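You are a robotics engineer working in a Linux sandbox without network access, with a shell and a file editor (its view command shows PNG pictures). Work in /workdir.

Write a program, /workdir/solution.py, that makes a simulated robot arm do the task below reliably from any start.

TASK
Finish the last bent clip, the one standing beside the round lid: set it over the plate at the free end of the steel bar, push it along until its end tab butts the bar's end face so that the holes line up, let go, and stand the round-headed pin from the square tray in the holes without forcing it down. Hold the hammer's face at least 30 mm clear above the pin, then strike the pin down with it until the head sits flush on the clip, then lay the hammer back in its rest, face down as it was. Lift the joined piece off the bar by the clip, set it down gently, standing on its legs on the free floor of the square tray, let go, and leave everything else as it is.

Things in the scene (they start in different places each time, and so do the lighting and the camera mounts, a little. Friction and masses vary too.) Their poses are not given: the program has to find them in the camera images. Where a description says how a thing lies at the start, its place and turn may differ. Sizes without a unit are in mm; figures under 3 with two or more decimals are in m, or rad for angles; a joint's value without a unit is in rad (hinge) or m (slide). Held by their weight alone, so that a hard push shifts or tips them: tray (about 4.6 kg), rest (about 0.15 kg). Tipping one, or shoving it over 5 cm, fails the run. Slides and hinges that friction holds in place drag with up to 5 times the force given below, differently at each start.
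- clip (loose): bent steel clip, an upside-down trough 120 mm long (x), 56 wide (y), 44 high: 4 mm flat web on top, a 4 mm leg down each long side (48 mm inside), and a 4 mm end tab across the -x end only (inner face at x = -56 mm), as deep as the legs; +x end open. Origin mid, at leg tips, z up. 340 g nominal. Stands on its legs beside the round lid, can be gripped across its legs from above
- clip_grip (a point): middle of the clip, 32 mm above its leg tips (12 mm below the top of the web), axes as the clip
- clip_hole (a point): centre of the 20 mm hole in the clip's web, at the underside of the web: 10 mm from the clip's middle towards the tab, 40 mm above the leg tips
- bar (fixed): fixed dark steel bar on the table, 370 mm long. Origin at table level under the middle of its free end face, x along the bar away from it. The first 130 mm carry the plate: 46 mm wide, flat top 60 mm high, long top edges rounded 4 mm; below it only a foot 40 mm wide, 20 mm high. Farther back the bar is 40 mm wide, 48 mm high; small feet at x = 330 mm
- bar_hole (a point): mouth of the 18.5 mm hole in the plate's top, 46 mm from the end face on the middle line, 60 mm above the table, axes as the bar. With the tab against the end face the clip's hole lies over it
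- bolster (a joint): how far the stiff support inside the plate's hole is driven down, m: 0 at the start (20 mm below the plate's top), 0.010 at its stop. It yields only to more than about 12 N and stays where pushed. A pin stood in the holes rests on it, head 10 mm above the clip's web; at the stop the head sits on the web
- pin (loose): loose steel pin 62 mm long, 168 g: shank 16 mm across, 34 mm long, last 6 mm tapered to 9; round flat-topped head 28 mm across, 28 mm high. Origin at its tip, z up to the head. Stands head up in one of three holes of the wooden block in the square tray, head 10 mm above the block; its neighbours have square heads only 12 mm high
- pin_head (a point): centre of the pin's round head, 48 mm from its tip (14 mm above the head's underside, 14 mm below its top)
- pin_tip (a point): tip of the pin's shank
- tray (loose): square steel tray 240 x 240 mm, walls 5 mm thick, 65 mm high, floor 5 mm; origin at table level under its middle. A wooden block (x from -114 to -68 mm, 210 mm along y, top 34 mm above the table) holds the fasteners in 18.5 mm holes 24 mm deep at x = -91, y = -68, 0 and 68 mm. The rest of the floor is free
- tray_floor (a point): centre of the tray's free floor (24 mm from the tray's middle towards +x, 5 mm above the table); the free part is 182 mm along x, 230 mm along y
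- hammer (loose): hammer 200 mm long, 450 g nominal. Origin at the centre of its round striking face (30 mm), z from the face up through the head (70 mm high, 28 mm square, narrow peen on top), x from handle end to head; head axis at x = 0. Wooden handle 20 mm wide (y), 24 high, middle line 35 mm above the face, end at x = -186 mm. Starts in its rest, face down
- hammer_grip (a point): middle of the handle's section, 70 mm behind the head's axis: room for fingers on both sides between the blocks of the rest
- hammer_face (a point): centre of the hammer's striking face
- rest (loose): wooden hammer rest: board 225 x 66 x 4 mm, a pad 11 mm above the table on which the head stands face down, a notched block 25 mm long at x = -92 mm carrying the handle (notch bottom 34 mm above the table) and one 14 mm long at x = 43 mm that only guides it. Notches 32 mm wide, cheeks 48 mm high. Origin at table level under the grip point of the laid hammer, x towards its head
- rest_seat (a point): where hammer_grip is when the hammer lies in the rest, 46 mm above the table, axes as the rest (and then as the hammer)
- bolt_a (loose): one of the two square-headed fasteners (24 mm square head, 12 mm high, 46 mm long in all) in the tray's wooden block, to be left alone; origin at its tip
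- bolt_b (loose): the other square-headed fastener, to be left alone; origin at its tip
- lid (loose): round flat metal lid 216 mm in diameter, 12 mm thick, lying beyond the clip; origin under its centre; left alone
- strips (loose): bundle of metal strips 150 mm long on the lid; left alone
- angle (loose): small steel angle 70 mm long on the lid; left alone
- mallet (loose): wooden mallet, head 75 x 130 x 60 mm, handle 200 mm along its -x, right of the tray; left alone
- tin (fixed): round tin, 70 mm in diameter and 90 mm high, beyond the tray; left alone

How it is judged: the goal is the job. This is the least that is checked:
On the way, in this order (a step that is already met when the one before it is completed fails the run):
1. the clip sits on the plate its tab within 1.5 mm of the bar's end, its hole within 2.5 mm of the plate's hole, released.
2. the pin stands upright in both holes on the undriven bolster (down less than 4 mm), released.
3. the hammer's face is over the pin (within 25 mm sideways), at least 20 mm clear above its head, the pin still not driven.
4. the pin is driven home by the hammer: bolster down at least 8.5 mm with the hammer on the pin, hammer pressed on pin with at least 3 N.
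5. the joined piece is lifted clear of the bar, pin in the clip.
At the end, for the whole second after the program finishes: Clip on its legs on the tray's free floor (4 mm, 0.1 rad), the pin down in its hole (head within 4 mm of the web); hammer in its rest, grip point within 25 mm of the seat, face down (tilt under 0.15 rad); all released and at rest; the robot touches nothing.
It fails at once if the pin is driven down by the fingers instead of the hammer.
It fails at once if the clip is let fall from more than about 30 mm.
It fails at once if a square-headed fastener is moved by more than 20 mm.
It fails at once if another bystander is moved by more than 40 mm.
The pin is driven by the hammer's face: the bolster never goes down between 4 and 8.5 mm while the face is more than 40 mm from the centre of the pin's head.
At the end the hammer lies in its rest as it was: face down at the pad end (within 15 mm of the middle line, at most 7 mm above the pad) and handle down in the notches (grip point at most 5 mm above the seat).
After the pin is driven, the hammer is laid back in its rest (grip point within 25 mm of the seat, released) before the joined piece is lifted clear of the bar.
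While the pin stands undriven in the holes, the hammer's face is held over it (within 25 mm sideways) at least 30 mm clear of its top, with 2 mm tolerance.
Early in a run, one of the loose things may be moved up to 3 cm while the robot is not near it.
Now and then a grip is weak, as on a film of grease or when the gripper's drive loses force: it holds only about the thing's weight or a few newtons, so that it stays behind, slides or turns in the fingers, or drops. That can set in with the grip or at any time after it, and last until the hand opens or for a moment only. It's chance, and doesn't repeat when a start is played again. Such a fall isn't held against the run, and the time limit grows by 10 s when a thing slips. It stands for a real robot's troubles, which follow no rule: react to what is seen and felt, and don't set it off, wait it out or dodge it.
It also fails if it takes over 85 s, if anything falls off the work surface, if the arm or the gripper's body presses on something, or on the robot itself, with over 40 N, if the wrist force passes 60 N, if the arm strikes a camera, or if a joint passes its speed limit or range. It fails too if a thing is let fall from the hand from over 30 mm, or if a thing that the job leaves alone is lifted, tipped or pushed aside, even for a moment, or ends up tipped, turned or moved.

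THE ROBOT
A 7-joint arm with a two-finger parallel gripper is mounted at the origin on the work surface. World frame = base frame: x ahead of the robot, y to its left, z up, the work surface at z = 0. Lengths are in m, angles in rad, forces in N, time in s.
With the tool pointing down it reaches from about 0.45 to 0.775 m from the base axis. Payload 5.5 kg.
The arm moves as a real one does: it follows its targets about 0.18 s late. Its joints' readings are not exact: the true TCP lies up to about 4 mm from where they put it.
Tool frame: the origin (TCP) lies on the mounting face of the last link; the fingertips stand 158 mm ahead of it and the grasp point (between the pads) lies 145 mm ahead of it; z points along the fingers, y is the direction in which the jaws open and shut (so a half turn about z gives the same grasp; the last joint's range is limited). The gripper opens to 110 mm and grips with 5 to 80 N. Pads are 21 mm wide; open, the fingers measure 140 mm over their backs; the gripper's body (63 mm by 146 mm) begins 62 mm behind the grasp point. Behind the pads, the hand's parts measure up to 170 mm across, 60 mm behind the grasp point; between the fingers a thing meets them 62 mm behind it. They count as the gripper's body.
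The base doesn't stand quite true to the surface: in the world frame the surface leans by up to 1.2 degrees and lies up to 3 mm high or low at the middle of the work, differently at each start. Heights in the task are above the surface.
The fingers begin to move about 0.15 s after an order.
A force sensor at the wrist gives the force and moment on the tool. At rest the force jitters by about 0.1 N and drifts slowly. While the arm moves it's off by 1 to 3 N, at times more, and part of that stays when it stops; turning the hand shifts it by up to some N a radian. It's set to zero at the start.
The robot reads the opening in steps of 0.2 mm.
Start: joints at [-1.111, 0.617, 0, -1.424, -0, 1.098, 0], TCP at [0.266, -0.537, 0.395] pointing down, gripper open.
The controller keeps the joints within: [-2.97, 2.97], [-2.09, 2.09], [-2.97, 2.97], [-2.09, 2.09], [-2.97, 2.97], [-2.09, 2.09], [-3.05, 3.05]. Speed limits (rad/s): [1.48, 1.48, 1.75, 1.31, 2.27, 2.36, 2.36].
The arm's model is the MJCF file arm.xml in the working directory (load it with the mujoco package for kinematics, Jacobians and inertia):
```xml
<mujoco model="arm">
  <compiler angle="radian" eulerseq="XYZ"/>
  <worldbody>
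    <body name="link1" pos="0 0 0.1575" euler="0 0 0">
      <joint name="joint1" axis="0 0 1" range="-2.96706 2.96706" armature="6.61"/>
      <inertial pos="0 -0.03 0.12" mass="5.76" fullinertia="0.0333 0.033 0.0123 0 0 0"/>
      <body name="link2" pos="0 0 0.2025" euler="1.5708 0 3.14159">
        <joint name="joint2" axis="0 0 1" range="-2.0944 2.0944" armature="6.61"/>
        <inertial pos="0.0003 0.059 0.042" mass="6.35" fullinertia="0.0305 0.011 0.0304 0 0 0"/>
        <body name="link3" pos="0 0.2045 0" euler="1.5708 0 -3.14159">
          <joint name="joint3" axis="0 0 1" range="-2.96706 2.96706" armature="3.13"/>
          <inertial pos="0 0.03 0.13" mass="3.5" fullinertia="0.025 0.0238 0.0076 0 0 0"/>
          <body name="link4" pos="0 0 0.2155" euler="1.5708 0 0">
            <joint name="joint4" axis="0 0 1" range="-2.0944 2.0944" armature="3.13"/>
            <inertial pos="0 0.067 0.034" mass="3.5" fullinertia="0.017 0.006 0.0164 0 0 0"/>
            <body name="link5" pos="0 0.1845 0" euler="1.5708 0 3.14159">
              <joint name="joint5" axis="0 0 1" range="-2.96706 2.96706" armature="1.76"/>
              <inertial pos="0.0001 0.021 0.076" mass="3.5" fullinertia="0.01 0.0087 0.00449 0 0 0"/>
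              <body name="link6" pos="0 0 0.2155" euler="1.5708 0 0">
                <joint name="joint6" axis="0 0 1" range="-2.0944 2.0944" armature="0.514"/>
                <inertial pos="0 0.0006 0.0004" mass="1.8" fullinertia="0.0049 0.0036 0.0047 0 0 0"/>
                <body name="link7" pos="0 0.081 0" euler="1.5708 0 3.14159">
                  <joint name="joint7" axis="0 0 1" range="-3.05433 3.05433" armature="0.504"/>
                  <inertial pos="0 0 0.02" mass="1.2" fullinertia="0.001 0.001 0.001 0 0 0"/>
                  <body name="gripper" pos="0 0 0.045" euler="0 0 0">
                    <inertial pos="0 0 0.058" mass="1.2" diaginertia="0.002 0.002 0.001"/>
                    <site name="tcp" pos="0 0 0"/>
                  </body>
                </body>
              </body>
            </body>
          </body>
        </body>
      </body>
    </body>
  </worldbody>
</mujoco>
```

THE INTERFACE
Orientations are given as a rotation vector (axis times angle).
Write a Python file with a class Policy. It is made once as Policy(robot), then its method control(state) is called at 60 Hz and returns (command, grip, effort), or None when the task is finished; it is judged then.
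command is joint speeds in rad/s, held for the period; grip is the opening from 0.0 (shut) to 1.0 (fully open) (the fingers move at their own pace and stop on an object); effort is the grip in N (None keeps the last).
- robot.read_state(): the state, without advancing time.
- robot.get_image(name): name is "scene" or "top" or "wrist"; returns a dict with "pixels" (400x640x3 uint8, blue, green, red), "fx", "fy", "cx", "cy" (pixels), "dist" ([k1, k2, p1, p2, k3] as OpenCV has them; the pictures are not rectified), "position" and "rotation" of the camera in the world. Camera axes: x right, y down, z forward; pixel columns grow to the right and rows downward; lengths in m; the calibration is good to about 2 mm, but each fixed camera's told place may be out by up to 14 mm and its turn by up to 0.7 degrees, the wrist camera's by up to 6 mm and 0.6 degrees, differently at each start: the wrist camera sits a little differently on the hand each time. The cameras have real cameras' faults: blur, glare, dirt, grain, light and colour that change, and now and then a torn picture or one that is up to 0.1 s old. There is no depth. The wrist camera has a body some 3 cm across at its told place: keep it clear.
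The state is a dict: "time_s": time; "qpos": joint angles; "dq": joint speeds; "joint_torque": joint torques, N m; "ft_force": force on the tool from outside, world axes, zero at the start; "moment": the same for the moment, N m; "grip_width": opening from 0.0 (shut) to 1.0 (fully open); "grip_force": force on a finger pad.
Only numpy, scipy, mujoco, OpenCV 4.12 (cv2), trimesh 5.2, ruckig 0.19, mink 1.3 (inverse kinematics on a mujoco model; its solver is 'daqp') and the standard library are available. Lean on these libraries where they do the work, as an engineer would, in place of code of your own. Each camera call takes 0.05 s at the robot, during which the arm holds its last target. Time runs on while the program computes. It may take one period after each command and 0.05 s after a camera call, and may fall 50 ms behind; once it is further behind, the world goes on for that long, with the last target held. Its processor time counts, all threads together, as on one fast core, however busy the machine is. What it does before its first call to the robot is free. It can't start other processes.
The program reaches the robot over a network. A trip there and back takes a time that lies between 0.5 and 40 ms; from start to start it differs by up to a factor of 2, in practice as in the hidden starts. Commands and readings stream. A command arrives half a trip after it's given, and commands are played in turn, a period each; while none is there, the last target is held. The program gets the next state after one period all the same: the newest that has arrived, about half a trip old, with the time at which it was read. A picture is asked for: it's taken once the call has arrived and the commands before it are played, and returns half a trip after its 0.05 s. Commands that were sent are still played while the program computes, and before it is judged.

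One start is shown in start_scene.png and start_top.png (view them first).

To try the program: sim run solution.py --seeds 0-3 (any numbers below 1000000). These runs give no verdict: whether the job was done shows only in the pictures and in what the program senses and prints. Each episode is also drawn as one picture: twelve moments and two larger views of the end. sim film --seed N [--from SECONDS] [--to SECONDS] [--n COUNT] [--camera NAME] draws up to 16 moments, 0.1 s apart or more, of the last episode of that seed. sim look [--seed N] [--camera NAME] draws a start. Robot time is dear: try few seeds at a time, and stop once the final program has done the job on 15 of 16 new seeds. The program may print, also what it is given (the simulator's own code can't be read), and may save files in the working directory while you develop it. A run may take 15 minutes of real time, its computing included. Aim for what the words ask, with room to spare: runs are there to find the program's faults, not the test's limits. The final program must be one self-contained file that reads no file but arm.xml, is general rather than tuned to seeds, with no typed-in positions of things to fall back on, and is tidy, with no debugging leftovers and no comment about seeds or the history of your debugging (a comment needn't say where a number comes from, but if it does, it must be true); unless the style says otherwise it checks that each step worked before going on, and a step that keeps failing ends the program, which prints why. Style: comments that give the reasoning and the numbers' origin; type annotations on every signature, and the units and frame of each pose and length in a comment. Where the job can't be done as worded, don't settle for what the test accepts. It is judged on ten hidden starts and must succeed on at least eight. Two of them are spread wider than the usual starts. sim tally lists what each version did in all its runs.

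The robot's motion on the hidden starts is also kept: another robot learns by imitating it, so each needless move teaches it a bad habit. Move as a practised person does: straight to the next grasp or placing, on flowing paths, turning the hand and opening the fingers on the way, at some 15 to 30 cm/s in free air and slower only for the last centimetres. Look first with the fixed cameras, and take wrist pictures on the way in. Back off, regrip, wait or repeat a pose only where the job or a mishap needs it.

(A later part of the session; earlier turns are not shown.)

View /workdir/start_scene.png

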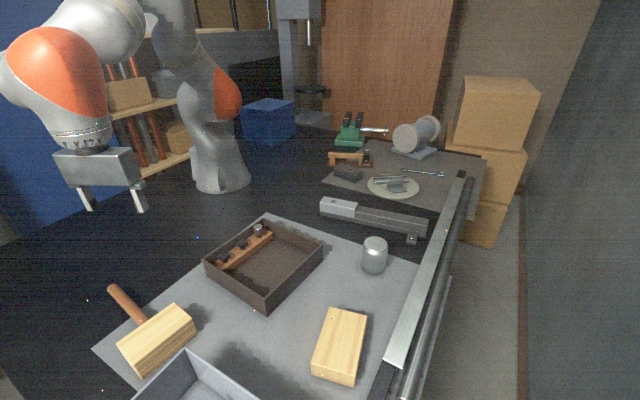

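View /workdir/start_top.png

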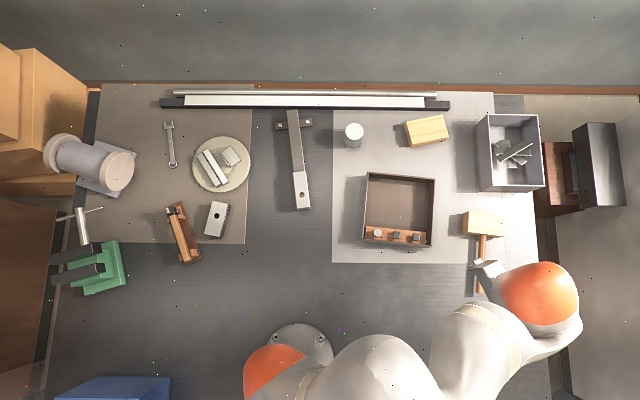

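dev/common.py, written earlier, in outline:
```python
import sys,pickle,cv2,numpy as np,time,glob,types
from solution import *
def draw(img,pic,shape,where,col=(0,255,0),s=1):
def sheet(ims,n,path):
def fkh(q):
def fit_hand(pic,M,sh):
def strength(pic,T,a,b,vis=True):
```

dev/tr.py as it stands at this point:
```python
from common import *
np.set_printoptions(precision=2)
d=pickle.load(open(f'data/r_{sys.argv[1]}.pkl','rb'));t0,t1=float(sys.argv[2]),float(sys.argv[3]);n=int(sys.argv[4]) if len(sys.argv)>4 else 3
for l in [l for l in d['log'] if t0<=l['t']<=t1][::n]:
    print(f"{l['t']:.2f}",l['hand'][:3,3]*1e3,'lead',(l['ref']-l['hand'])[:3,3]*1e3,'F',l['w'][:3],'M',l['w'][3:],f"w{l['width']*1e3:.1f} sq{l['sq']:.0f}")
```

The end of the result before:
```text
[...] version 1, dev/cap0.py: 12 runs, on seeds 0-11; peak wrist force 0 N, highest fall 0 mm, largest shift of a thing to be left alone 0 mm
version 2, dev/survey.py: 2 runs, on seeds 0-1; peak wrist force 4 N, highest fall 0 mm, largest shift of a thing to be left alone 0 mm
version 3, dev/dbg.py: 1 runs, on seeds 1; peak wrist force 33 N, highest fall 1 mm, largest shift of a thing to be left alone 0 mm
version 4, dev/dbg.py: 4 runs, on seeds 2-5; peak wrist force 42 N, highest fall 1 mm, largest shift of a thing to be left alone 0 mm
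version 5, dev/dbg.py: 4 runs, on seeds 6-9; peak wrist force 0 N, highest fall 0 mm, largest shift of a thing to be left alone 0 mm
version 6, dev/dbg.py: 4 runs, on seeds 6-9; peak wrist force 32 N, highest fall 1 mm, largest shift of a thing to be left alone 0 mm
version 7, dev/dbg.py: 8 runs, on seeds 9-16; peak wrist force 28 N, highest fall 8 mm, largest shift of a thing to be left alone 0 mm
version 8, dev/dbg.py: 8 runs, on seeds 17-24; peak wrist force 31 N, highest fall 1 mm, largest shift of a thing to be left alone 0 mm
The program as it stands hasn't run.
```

```bash
cd /workdir && cat > dev/pinland.py <<'E'
from common import *
np.set_printoptions(precision=1,linewidth=220)
for k in sys.argv[1:]:
    d=pickle.load(open(f'data/r_{k}.pkl','rb'));L=d['log']
    t=[t for t,s in d['said'] if 'DBG pin short' in s]
    if not t: continue
    s=[s for t,s in d['said'] if 'DBG pin short' in s][-1]
    i=np.argmin([abs(l['t']-t[-1]) for l in L])
    print(k,s,np.array([l['w'][2] for l in L[i-12:i+22]]))
    print('    ',[s for t,s in d['said'] if 'home' in s])
E
python dev/pinland.py $(seq 11 26); python dev/tr.py 19 27 32 2 | awk '{print}' | head -150 | cut -c1-130
```

```text
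17 DBG pin short -0.2 [-1.7 -1.7 -1.8 -1.7 -1.6 -1.9 -1.8 -1.8 -1.9 -1.9 -1.8 -0.9  3.1  5.7  7.5  9.4  8.2  7.8  6.4  4.7  3.   1.5  0.4 -0.1 -0.1 -0.  -0.   0.  -0.1 -0.  -0.2 -0.1 -0.3 -0.2]
     ['the pin is home: it takes 25 N, 0.6 mm from where flush was expected']
18 DBG pin short -1.0 [-1.6 -1.4 -1.4 -1.4 -1.4 -1.5 -1.5 -1.6 -1.6 -1.5 -1.5  0.6  4.1  6.4  8.4  8.7  8.5  8.1  6.5  4.8  2.9  1.3  0.1 -0.   0.1  0.1  0.   0.2  0.1 -0.1  0.1  0.  -0.1 -0.2]
     ['the pin is home: it takes 28 N, 0.6 mm from where flush was expected']
19 DBG pin short -7.2 [ 0.6  0.7  0.5  0.6  0.7  0.6  0.6  0.6  0.5  0.5  0.5  0.6  0.6  0.6  0.7  0.7  0.2  0.1 -0.5 -0.4 -0.4 -0.2  0.2  0.2  0.2  0.1  0.1  0.2  0.1  0.1  0.   0.1 -0.1 -0.3]
     ['the pin is home: it takes 22 N, -0.3 mm from where flush was expected']
20 DBG pin short -7.1 [ 0.6  0.8  0.7  0.7  0.7  0.8  0.6  0.6  0.6  0.5  0.6  0.6  0.5  0.7  0.8  0.6  0.2  0.3 -0.5 -0.4 -0.5 -0.5 -0.4  0.2  0.2  0.1  0.2  0.1  0.2  0.2  0.2  0.1  0.1 -0.1]
     ['the pin is home: it takes 32 N, 1.1 mm from where flush was expected']
21 DBG pin short -1.0 [-1.6 -1.7 -1.7 -1.7 -1.5 -1.5 -1.6 -1.8 -1.6 -1.5 -1.5 -1.8  1.4  4.2  6.3  7.9  8.4  7.6  6.   4.4  2.9  1.6  0.5 -0.   0.1  0.2  0.1  0.1  0.   0.1  0.1  0.  -0.1 -0.2]
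     ['the pin is home: it takes 24 N, 0.3 mm from where flush was expected']
22 DBG pin short -0.4 [-1.7 -1.6 -1.7 -1.8 -1.7 -1.7 -1.6 -1.5 -1.7 -1.5 -1.5  0.7  4.3  6.9  9.   9.6  9.2  8.8  7.4  5.5  3.6  2.1  0.6  0.3  0.4  0.2  0.2  0.2  0.2  0.2  0.2  0.2  0.1 -0. ]
     ['the pin is home: it takes 22 N, -0.4 mm from where flush was expected']
23 DBG pin short -0.9 [-1.7 -1.5 -1.6 -1.7 -1.5 -1.5 -1.4 -1.4 -1.5 -1.5 -1.5 -1.6  1.6  4.3  6.2  7.6  8.3  7.7  6.   4.3  2.8  1.5  0.4 -0.1  0.1  0.1  0.1  0.   0.1  0.1 -0.1 -0.1 -0.3 -0.4]
     ['the pin is home: it takes 23 N, -0.6 mm from where flush was expected']
24 DBG pin short -2.2 [-1.6 -1.6 -1.6 -1.5 -1.6 -1.5 -1.7 -1.8 -1.7 -1.5 -1.5  1.   4.4  6.9  8.9  9.6  9.1  8.8  7.2  5.4  3.4  1.9  0.5 -0.1 -0.1  0.1 -0.1  0.1 -0.   0.1  0.1  0.1 -0.  -0.1]
     ['the pin is home: it takes 24 N, -2.0 mm from where flush was expected']
27.01 [493.94 255.09 186.29] lead [ 11.28 -51.52   1.93] F [ 0.03 -0.78 -1.18] M [-0.    0.06  0.03] w19.5 sq80
27.04 [496.23 246.13 186.89] lead [ 10.46 -51.54   1.33] F [-0.03 -0.13 -3.05] M [-0.02  0.07  0.03] w19.5 sq80
27.07 [498.4  237.16 187.29] lead [  9.59 -51.55   0.94] F [-0.83 -1.63 -3.63] M [-0.02  0.07  0.02] w19.5 sq80
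27.11 [500.41 228.17 187.54] lead [  8.72 -51.54   0.68] F [-0.07 -2.31 -4.03] M [-0.03  0.07  0.02] w19.5 sq80
27.14 [502.27 219.19 187.71] lead [  7.84 -51.51   0.51] F [ 0.25 -2.13 -4.23] M [-0.01  0.07  0.03] w19.5 sq80
27.18 [503.99 210.2  187.83] lead [  6.95 -51.47   0.39] F [ 0.35 -2.31 -4.21] M [-0.01  0.07  0.03] w19.5 sq80
27.21 [505.55 201.21 187.92] lead [  6.05 -51.4    0.3 ] F [-1.77 -1.6  -3.4 ] M [-0.01  0.06  0.03] w19.5 sq80
27.24 [506.96 192.22 187.98] lead [  5.16 -51.32   0.25] F [-1.22 -1.92 -4.61] M [-0.02  0.07  0.03] w19.5 sq80
27.27 [508.21 183.25 188.02] lead [  4.27 -51.23   0.21] F [-1.43 -1.69 -5.02] M [-0.02  0.07  0.03] w19.5 sq80
27.31 [509.31 174.29 188.05] lead [  3.39 -51.12   0.18] F [-1.68 -1.57 -5.42] M [-0.01  0.08  0.03] w19.5 sq80
27.34 [510.24 165.33 188.06] lead [  2.51 -51.     0.17] F [-2.36 -1.23 -3.93] M [-0.01  0.08  0.02] w19.5 sq80
27.38 [511.03 156.4  188.08] lead [  1.64 -50.85   0.15] F [-0.92 -1.54 -3.09] M [-0.01  0.07  0.03] w19.5 sq80
27.41 [511.66 147.48 188.09] lead [  0.74 -50.64   0.14] F [-1.68 -2.41 -1.95] M [-0.02  0.07  0.02] w19.5 sq80
27.44 [512.13 138.58 188.09] lead [ -0.17 -50.17   0.13] F [-0.17 -1.53 -3.9 ] M [-0.02  0.08  0.02] w19.5 sq80
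27.48 [512.46 129.71 188.1 ] lead [ -1.14 -49.25   0.13] F [-0.52 -1.43 -3.59] M [-0.02  0.07  0.03] w19.5 sq80
27.51 [512.62 120.89 188.1 ] lead [ -2.17 -47.72   0.12] F [-0.97  0.36 -3.29] M [-0.03  0.07  0.02] w19.5 sq80
27.54 [512.62 112.17 188.11] lead [ -3.23 -45.47   0.12] F [-0.92 -0.23 -2.56] M [-0.05  0.07  0.02] w19.5 sq80
27.57 [512.44 103.65 188.11] lead [ -4.3  -42.56   0.12] F [-0.41 -0.24 -2.95] M [-0.06  0.06  0.02] w19.5 sq80
27.61 [512.07  95.42 188.11] lead [ -5.32 -39.09   0.12] F [-0.39 -1.77 -4.12] M [-0.08  0.06  0.03] w19.5 sq80
27.64 [511.49  87.63 188.11] lead [ -6.27 -35.22   0.12] F [ 1.03 -1.64 -4.31] M [-0.12  0.07  0.02] w19.5 sq80
27.68 [510.71  80.4  188.1 ] lead [ -7.1  -31.05   0.09] F [-0.84 -2.35 -2.74] M [-0.13  0.07  0.01] w19.5 sq80
27.71 [509.75  73.79 188.11] lead [ -7.65 -26.66  -0.16] F [-1.82 -2.   -3.54] M [-0.15  0.06  0.02] w19.5 sq80
27.74 [508.62  67.91 188.11] lead [ -7.7  -22.18  -0.75] F [-1.49 -3.03 -2.9 ] M [-0.15  0.08  0.01] w19.5 sq80
27.77 [507.35  62.75 188.08] lead [ -7.11 -17.78  -1.52] F [-1.1  -3.28 -2.5 ] M [-0.15  0.09  0.01] w19.5 sq80
27.88 [503.54  52.05 187.6 ] lead [-3.58 -7.37 -1.83] F [-1.6  -2.07 -4.09] M [-0.15  0.16  0.01] w19.5 sq80
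27.91 [502.64  50.01 187.39] lead [-2.73 -5.39 -2.2 ] F [-0.74 -1.91 -3.64] M [-0.11  0.15  0.01] w19.5 sq80
27.94 [501.94  48.5  187.13] lead [-2.05 -3.89 -2.18] F [-0.12 -1.73 -3.58] M [-0.08  0.14  0.01] w19.5 sq80
27.98 [501.36  47.37 186.77] lead [-1.53 -2.76 -1.83] F [-0.77 -1.43 -3.7 ] M [-0.06  0.13  0.01] w19.5 sq80
28.01 [500.98  46.56 186.4 ] lead [-1.15 -1.95 -1.45] F [-0.51 -1.22 -3.88] M [-0.05  0.11  0.01] w19.5 sq80
28.04 [500.6   45.96 185.99] lead [-0.77 -1.36 -1.04] F [-1.01 -1.22 -4.07] M [-0.04  0.13  0.02] w19.5 sq80
28.07 [500.31  45.55 185.65] lead [-0.48 -0.94 -0.7 ] F [-1.1  -0.85 -4.2 ] M [-0.03  0.12  0.02] w19.5 sq80
28.11 [500.11  45.26 185.41] lead [-0.28 -0.65 -0.46] F [-1.17 -0.82 -3.78] M [-0.02  0.12  0.02] w19.5 sq80
28.14 [499.98  45.05 185.24] lead [-0.15 -0.45 -0.29] F [-0.99 -0.6  -3.54] M [-0.01  0.11  0.02] w19.5 sq80
28.18 [499.89  44.91 185.11] lead [-0.06 -0.31 -0.16] F [-0.88 -0.59 -3.89] M [-0.01  0.11  0.02] w19.5 sq80
28.21 [499.83  44.82 185.03] lead [-0.   -0.21 -0.08] F [-0.99 -0.41 -3.77] M [-0.    0.1   0.02] w19.5 sq80
28.24 [499.78  44.76 184.96] lead [ 0.05 -0.15 -0.01] F [-0.8  -0.5  -3.79] M [-0.    0.11  0.02] w19.5 sq80
28.27 [499.76  44.71 184.92] lead [ 0.07 -0.07 -0.15] F [-0.84 -0.49 -3.68] M [0.   0.11 0.03] w19.5 sq80
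28.31 [499.74  44.67 184.89] lead [ 0.09  0.07 -1.38] F [-1.01 -0.62 -3.72] M [0.   0.11 0.02] w19.5 sq80
28.34 [499.73  44.65 184.8 ] lead [ 0.09  0.14 -4.67] F [-1.23 -0.56 -2.87] M [0.   0.11 0.03] w19.5 sq80
28.38 [499.79  44.65 184.31] lead [  0.04   0.15 -10.19] F [-1.42 -0.48 -0.86] M [0.01 0.11 0.03] w19.5 sq80
28.41 [499.9   44.69 182.77] lead [ -0.07   0.1  -16.78] F [-1.54 -0.38  0.13] M [0.   0.09 0.02] w19.5 sq80
28.44 [500.03  44.75 179.5 ] lead [ -0.21   0.04 -22.7 ] F [-1.5  -0.08  0.93] M [0.01 0.09 0.02] w19.5 sq80
28.48 [500.16  44.77 174.4 ] lead [ -0.33   0.02 -26.77] F [-0.88 -0.86  1.02] M [0.01 0.07 0.03] w19.5 sq80
28.51 [500.3   44.82 167.69] lead [ -0.47  -0.02 -28.14] F [-0.92 -1.16 -1.25] M [0.01 0.07 0.03] w19.5 sq80
28.54 [500.34  44.83 159.97] lead [ -0.51  -0.03 -26.34] F [-0.75 -1.19 -4.03] M [0.01 0.09 0.02] w19.5 sq80
28.57 [500.27  44.83 152.06] lead [ -0.45  -0.03 -21.74] F [-0.47 -0.17 -5.8 ] M [0.   0.1  0.02] w19.5 sq80
28.61 [500.09  44.82 144.85] lead [ -0.27  -0.03 -15.73] F [-1.12  0.61 -7.53] M [-0.    0.12  0.02] w19.5 sq80
28.64 [499.87  44.81 139.13] lead [ -0.04  -0.01 -10.17] F [-6.3  -1.08  4.22] M [-0.06  0.    0.02] w19.5 sq80
28.68 [499.92  44.82 135.37] lead [-0.1  -0.02 -6.42] F [-2.77 -0.52  4.25] M [ 0.02 -0.12  0.02] w19.5 sq80
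28.71 [499.9   44.82 133.07] lead [-0.08 -0.03 -4.11] F [-1.97 -0.73  5.49] M [ 0.06 -0.13  0.03] w19.5 sq80
28.74 [499.89  44.82 131.62] lead [-0.06 -0.02 -2.67] F [-1.91 -0.82  5.82] M [ 0.07 -0.12  0.03] w19.5 sq80
28.77 [499.9   44.82 130.75] lead [-0.07 -0.03 -1.8 ] F [-1.89 -1.01  5.66] M [ 0.08 -0.11  0.03] w19.5 sq80
28.81 [499.91  44.82 130.19] lead [-0.09 -0.02 -1.4 ] F [-2.13 -0.9   5.88] M [ 0.08 -0.11  0.03] w19.5 sq80
28.84 [499.92  44.83 129.85] lead [-0.1  -0.03 -1.23] F [-4.03 -0.5  12.69] M [ 0.13 -0.04  0.05] w19.5 sq80
28.88 [500.    44.85 129.69] lead [-0.19 -0.04 -1.23] F [-4.65 -0.59 16.99] M [ 0.06 -0.07  0.03] w19.5 sq80
28.97 [500.2   44.84 129.43] lead [-0.4  -0.05  0.25] F [-6.29 -1.1  24.46] M [-0.01 -0.08  0.02] w19.5 sq80
29.00 [500.25  44.84 129.37] lead [-0.44 -0.06  0.55] F [-6.53 -0.99 26.25] M [-0.03 -0.09  0.01] w19.5 sq80
29.03 [500.25  44.84 129.41] lead [-0.45 -0.05  1.16] F [-5.75 -0.99 24.09] M [-0.03 -0.17  0.01] w19.5 sq80
29.07 [500.26  44.83 129.55] lead [-0.45 -0.05  2.31] F [-3.94 -1.07 18.85] M [-0.02 -0.34  0.01] w19.5 sq80
29.10 [500.29  44.83 129.73] lead [-0.48 -0.04  4.22] F [-1.01 -0.97 11.51] M [-0.01 -0.64  0.01] w19.5 sq80
29.13 [500.27  44.82 130.  ] lead [-0.46 -0.04  6.91] F [ 0.66 -0.53  2.85] M [-0.02 -0.6   0.  ] w19.5 sq80
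29.17 [500.04  44.8  130.42] lead [-0.23 -0.01 10.15] F [-0.78 -0.47 -5.01] M [0.   0.16 0.02] w19.5 sq80
29.20 [499.74  44.79 131.21] lead [ 0.07  0.   13.52] F [-0.7  -0.04 -4.89] M [-0.    0.16  0.02] w19.5 sq80
29.23 [499.6   44.78 132.59] lead [ 0.22  0.11 16.58] F [-0.59 -0.44 -5.  ] M [0.   0.13 0.02] w19.5 sq80
29.27 [499.57  44.78 134.57] lead [ 0.33  0.51 19.13] F [-0.65 -0.53 -5.61] M [0.   0.12 0.02] w19.5 sq80
29.30 [499.57  44.79 137.12] lead [ 0.49  1.38 20.99] F [-1.18  0.08 -4.74] M [-0.01  0.12  0.02] w19.5 sq80
29.33 [499.59  44.83 140.17] lead [ 0.83  2.91 22.01] F [-1.41 -0.88 -3.98] M [-0.02  0.12  0.02] w19.5 sq80
29.37 [499.66  44.96 143.63] lead [ 1.5   5.18 22.08] F [-0.62 -1.12 -4.09] M [-0.03  0.12  0.02] w19.5 sq80
29.40 [499.77  45.27 147.35] lead [ 2.55  8.14 21.14] F [-1.55 -2.   -3.52] M [-0.06  0.12  0.01] w19.5 sq80
29.43 [499.97  45.9  151.2 ] lead [ 3.7  11.66 19.2 ] F [-1.84 -1.94 -2.15] M [-0.08  0.14  0.01] w19.5 sq80
29.47 [500.31  46.97 154.97] lead [ 4.7  15.59 16.47] F [-1.76 -1.81 -3.08] M [-0.12  0.15  0.01] w19.5 sq80
29.50 [500.87  48.6  158.52] lead [ 5.34 19.82 13.28] F [-2.14 -2.09 -1.68] M [-0.12  0.15  0.01] w19.5 sq80
29.53 [501.62  50.86 161.67] lead [ 5.59 24.26 10.01] F [-1.63 -2.19 -1.63] M [-0.15  0.14  0.01] w19.5 sq80
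29.57 [502.55  53.83 164.31] lead [ 5.45 28.77  6.96] F [-1.44 -3.08 -2.77] M [-0.15  0.13  0.01] w19.5 sq80
29.60 [503.55  57.55 166.38] lead [ 5.   33.12  4.43] F [-1.21 -3.06 -2.7 ] M [-0.16  0.11  0.02] w19.5 sq80
29.63 [504.59  62.04 167.89] lead [ 4.32 37.11  2.6 ] F [-0.81 -3.57 -2.57] M [-0.16  0.1   0.01] w19.5 sq80
29.67 [505.57  67.32 168.89] lead [ 3.54 40.52  1.54] F [-0.93 -3.92 -1.93] M [-0.15  0.09  0.01] w19.5 sq80
29.70 [506.46  73.33 169.49] lead [ 2.7  43.26  1.04] F [-0.37 -2.85 -1.82] M [-0.14  0.08  0.01] w19.5 sq80
29.73 [507.23  80.   169.83] lead [ 1.84 45.36  0.74] F [-1.25 -1.58 -2.78] M [-0.11  0.07  0.01] w19.5 sq80
29.77 [507.87  87.23 170.02] lead [ 0.95 46.94  0.52] F [-0.26 -2.02 -3.35] M [-0.09  0.08  0.02] w19.5 sq80
29.80 [508.36  94.9  170.15] lead [ 0.05 48.1   0.4 ] F [-0.38 -2.04 -3.21] M [-0.07  0.08  0.01] w19.5 sq80
29.83 [508.71 102.9  170.24] lead [-0.85 48.96  0.31] F [-2.02 -2.19 -3.7 ] M [-0.05  0.07  0.02] w19.5 sq80
29.87 [508.91 111.14 170.3 ] lead [-1.76 49.59  0.25] F [-0.79 -1.62 -2.42] M [-0.03  0.07  0.02] w19.5 sq80
29.90 [508.95 119.55 170.34] lead [-2.67 50.07  0.21] F [-1.89 -1.79 -2.51] M [-0.03  0.08  0.03] w19.5 sq80
29.93 [508.83 128.11 170.37] lead [-3.57 50.42  0.18] F [-2.59 -1.04 -3.04] M [-0.02  0.07  0.02] w19.5 sq80
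29.97 [508.56 136.76 170.39] lead [-4.48 50.68  0.16] F [-1.4  -1.17 -4.67] M [-0.01  0.07  0.03] w19.5 sq80
30.00 [508.13 145.48 170.4 ] lead [-5.39 50.89  0.15] F [-1.29 -1.08 -4.55] M [-0.02  0.07  0.02] w19.5 sq80
30.03 [507.56 154.26 170.41] lead [-6.31 51.04  0.14] F [-1.27 -1.71 -3.44] M [-0.01  0.08  0.02] w19.5 sq80
30.07 [506.81 163.09 170.41] lead [-7.21 51.15  0.14] F [-0.92 -0.42 -2.29] M [-0.02  0.07  0.02] w19.5 sq80
30.10 [505.92 171.94 170.42] lead [-8.12 51.24  0.13] F [-0.39 -0.64 -3.51] M [-0.01  0.07  0.03] w19.5 sq80
30.13 [504.86 180.82 170.42] lead [-9.04 51.29  0.12] F [ 0.27 -0.77 -1.6 ] M [-0.01  0.06  0.03] w19.5 sq80
30.17 [503.65 189.72 170.42] lead [-9.95 51.31  0.13] F [-0.17 -0.32 -2.8 ] M [-0.01  0.08  0.02] w19.5 sq80
30.20 [502.28 198.63 170.42] lead [-10.87  51.33   0.13] F [-0.24  0.24 -2.95] M [-0.01  0.07  0.02] w19.5 sq80
30.23 [500.74 207.56 170.42] lead [-11.78  51.31   0.13] F [-1.01 -1.45 -1.96] M [-0.01  0.07  0.02] w19.5 sq80
30.27 [499.06 216.49 170.42] lead [-12.71  51.28   0.12] F [-1.39 -0.18 -2.99] M [-0.    0.07  0.02] w19.5 sq80
30.30 [497.22 225.42 170.42] lead [-13.63  51.24   0.12] F [-0.84 -0.2  -4.92] M [-0.01  0.08  0.02] w19.5 sq80
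30.33 [495.2  234.35 170.42] lead [-14.55  51.17   0.13] F [-0.53 -0.89 -3.45] M [-0.02  0.07  0.03] w19.5 sq80
30.37 [493.04 243.28 170.42] lead [-15.47  51.08   0.12] F [-0.49 -0.53 -3.22] M [-0.01  0.08  0.03] w19.5 sq80
30.40 [490.7  252.2  170.42] lead [-16.39  50.97   0.01] F [-0.49 -0.87 -3.49] M [-0.    0.07  0.02] w19.5 sq80
30.43 [488.22 261.1  170.42] lead [-17.32  50.85  -0.41] F [ 0.06 -0.88 -2.56] M [-0.01  0.07  0.03] w19.5 sq80
30.47 [485.57 269.99 170.41] lead [-18.14  50.56  -1.35] F [-0.55 -0.73 -1.88] M [-0.01  0.07  0.03] w19.5 sq80
30.50 [482.77 278.87 170.36] lead [-18.74  49.95  -2.96] F [-0.64 -0.48 -3.33] M [-0.02  0.08  0.03] w19.5 sq80
30.53 [479.82 287.72 170.23] lead [-19.    48.87  -5.37] F [ 0.43 -1.36 -3.69] M [-0.01  0.07  0.02] w19.5 sq80
30.57 [476.73 296.52 169.88] lead [-18.76  47.16  -8.45] F [ 0.71 -0.83 -2.25] M [0.01 0.08 0.03] w19.5 sq80
30.60 [473.56 305.18 169.21] lead [-17.97  44.83 -11.98] F [-0.62 -1.09 -1.52] M [0.03 0.09 0.03] w19.5 sq80
30.63 [470.39 313.64 168.08] lead [-16.69  41.97 -15.63] F [-0.74  0.29 -2.31] M [0.05 0.1  0.03] w19.5 sq80
30.67 [467.24 321.74 166.3 ] lead [-14.93  38.73 -19.  ] F [-0.45  1.86 -2.18] M [0.07 0.13 0.03] w19.5 sq80
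30.70 [464.28 329.42 164.  ] lead [-12.8   35.19 -22.02] F [-2.64  2.43 -1.77] M [0.09 0.15 0.03] w19.5 sq80
30.73 [461.56 336.55 161.06] lead [-10.44  31.39 -24.42] F [-1.64  1.74 -1.05] M [0.11 0.16 0.04] w19.5 sq80
30.83 [455.36 353.74 149.92] lead [ -4.26  16.64 -18.61] F [-0.29  1.74 -5.91] M [0.22 0.2  0.05] w19.5 sq80
30.87 [454.03 357.43 146.8 ] lead [ -2.84  14.44 -20.82] F [-1.55  1.14 -4.01] M [0.11 0.2  0.04] w19.5 sq80
30.90 [453.17 360.5  143.82] lead [ -1.92  12.06 -23.18] F [-1.49 -0.18 -3.24] M [0.04 0.16 0.03] w19.5 sq80
30.93 [452.61 363.23 140.49] lead [ -1.32   9.52 -25.18] F [-0.63  0.56 -3.29] M [0.05 0.14 0.03] w19.5 sq80
30.97 [452.21 365.61 136.72] lead [ -0.89   7.12 -26.74] F [-1.05  0.86 -3.06] M [0.07 0.12 0.04] w19.5 sq80
31.00 [451.93 367.57 132.52] lead [ -0.61   5.16 -27.88] F [-0.63  1.18 -3.02] M [0.07 0.12 0.04] w19.5 sq80
31.03 [451.74 369.09 128.  ] lead [ -0.41   3.64 -28.67] F [-0.37  0.09 -3.48] M [0.06 0.12 0.03] w19.5 sq80
31.07 [451.61 370.19 123.22] lead [ -0.28   2.54 -29.06] F [ 0.91 -0.03 -4.36] M [0.04 0.11 0.04] w19.5 sq80
31.17 [451.36 371.87 108.44] lead [ -0.04   0.86 -19.08] F [-1.    0.87 -6.84] M [-0.01  0.1   0.03] w19.5 sq80
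31.20 [451.24 372.05 104.45] lead [  0.02   0.6  -19.32] F [-1.41 -0.52 -6.27] M [-0.03  0.14  0.03] w19.5 sq80
31.23 [451.22 372.23 101.16] lead [ -0.04   0.31 -19.47] F [-0.79 -0.9  -3.88] M [-0.02  0.11  0.03] w19.5 sq80
31.27 [451.25 372.38  97.88] lead [ -0.08   0.13 -18.76] F [-0.49 -1.03 -2.76] M [-0.01  0.09  0.03] w19.5 sq80
31.30 [451.26 372.47  94.5 ] lead [ -0.09   0.07 -17.16] F [-0.68 -1.04 -3.53] M [-0.01  0.09  0.04] w19.5 sq80
31.33 [451.24 372.49  91.11] lead [ -0.06   0.07 -15.24] F [-1.36 -0.26 -4.69] M [-0.02  0.1   0.04] w19.5 sq80
31.37 [451.18 372.5   87.9 ] lead [ -0.     0.1  -13.66] F [-0.74 -0.52 -5.19] M [-0.02  0.1   0.04] w19.5 sq80
31.40 [451.12 372.46  84.98] lead [  0.05   0.16 -12.41] F [-1.01  0.17 -5.31] M [-0.02  0.11  0.03] w19.5 sq80
31.43 [451.09 372.46  82.41] lead [  0.09   0.19 -11.51] F [-0.39 -0.85 -5.19] M [-0.02  0.11  0.03] w19.5 sq80
31.47 [451.07 372.45  80.1 ] lead [  0.1    0.23 -10.86] F [-0.58 -1.27 -4.74] M [-0.03  0.1   0.04] w19.5 sq80
31.50 [451.06 372.47  77.99] lead [  0.11   0.24 -10.42] F [-0.41 -1.13 -3.83] M [-0.03  0.1   0.03] w19.5 sq80
31.53 [451.06 372.5   76.02] lead [  0.11   0.24 -10.11] F [-1.02 -1.1  -3.35] M [-0.02  0.11  0.04] w19.5 sq80
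31.57 [451.06 372.53  74.15] lead [ 0.11  0.24 -9.9 ] F [-1.28 -1.1  -3.64] M [-0.03  0.11  0.03] w19.5 sq80
31.60 [451.06 372.55  72.33] lead [ 0.11  0.24 -9.56] F [-1.11 -1.32 -4.11] M [-0.02  0.11  0.03] w19.5 sq80
31.63 [451.07 372.58  70.57] lead [ 0.1   0.23 -9.08] F [-1.45 -1.13 -3.31] M [-0.03  0.1   0.04] w19.5 sq80
31.67 [451.06 372.61  68.84] lead [ 0.12  0.22 -8.46] F [-1.29 -1.25 -3.86] M [-0.03  0.1   0.04] w19.5 sq80
31.70 [451.05 372.63  67.18] lead [ 0.12  0.21 -7.75] F [-1.03 -1.55 -3.91] M [-0.02  0.1   0.04] w19.5 sq80
31.73 [451.05 372.65  65.61] lead [ 0.12  0.21 -7.01] F [-1.26 -1.5  -3.92] M [-0.02  0.1   0.03] w19.5 sq80
31.77 [451.04 372.67  64.16] lead [ 0.13  0.21 -6.27] F [-1.02 -1.5  -3.61] M [-0.03  0.1   0.03] w19.5 sq80
31.80 [451.03 372.69  62.83] lead [ 0.14  0.19 -5.56] F [-0.7  -0.93 -3.8 ] M [-0.02  0.11  0.03] w19.5 sq80
31.83 [451.03 372.7   61.63] lead [ 0.15  0.19 -4.9 ] F [-0.57  0.25 -4.17] M [0.16 0.01 0.08] w19.7 sq20
31.87 [451.02 372.71  60.56] lead [ 0.15  0.18 -4.29] F [-1.9  -0.8  -3.71] M [0.01 0.15 0.07] w19.9 sq20
31.90 [451.02 372.73  59.62] lead [ 0.15  0.17 -3.75] F [-0.61 -1.37 -3.84] M [-0.04  0.08  0.02] w19.7 sq20
31.93 [451.02 372.74  58.78] lead [ 0.15  0.17 -3.26] F [-0.54 -1.06 -3.69] M [-0.02  0.11  0.03] w19.7 sq20
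31.97 [451.03 372.75  58.05] lead [ 0.14  0.17 -2.83] F [-1.14 -0.58 -3.82] M [-0.02  0.1   0.04] w19.7 sq20
32.00 [451.03 372.77  57.41] lead [ 0.14  0.15 -2.45] F [-0.97 -1.   -3.68] M [-0.03  0.1   0.04] w19.7 sq20
Traceback (most recent call last):
  File "/workdir/dev/pinland.py", line 4, in <module>
    d=pickle.load(open(f'data/r_{k}.pkl','rb'));L=d['log']
                  ~~~~^^^^^^^^^^^^^^^^^^^^^^^^
FileNotFoundError: [Errno 2] No such file or directory: 'data/r_25.pkl'
```

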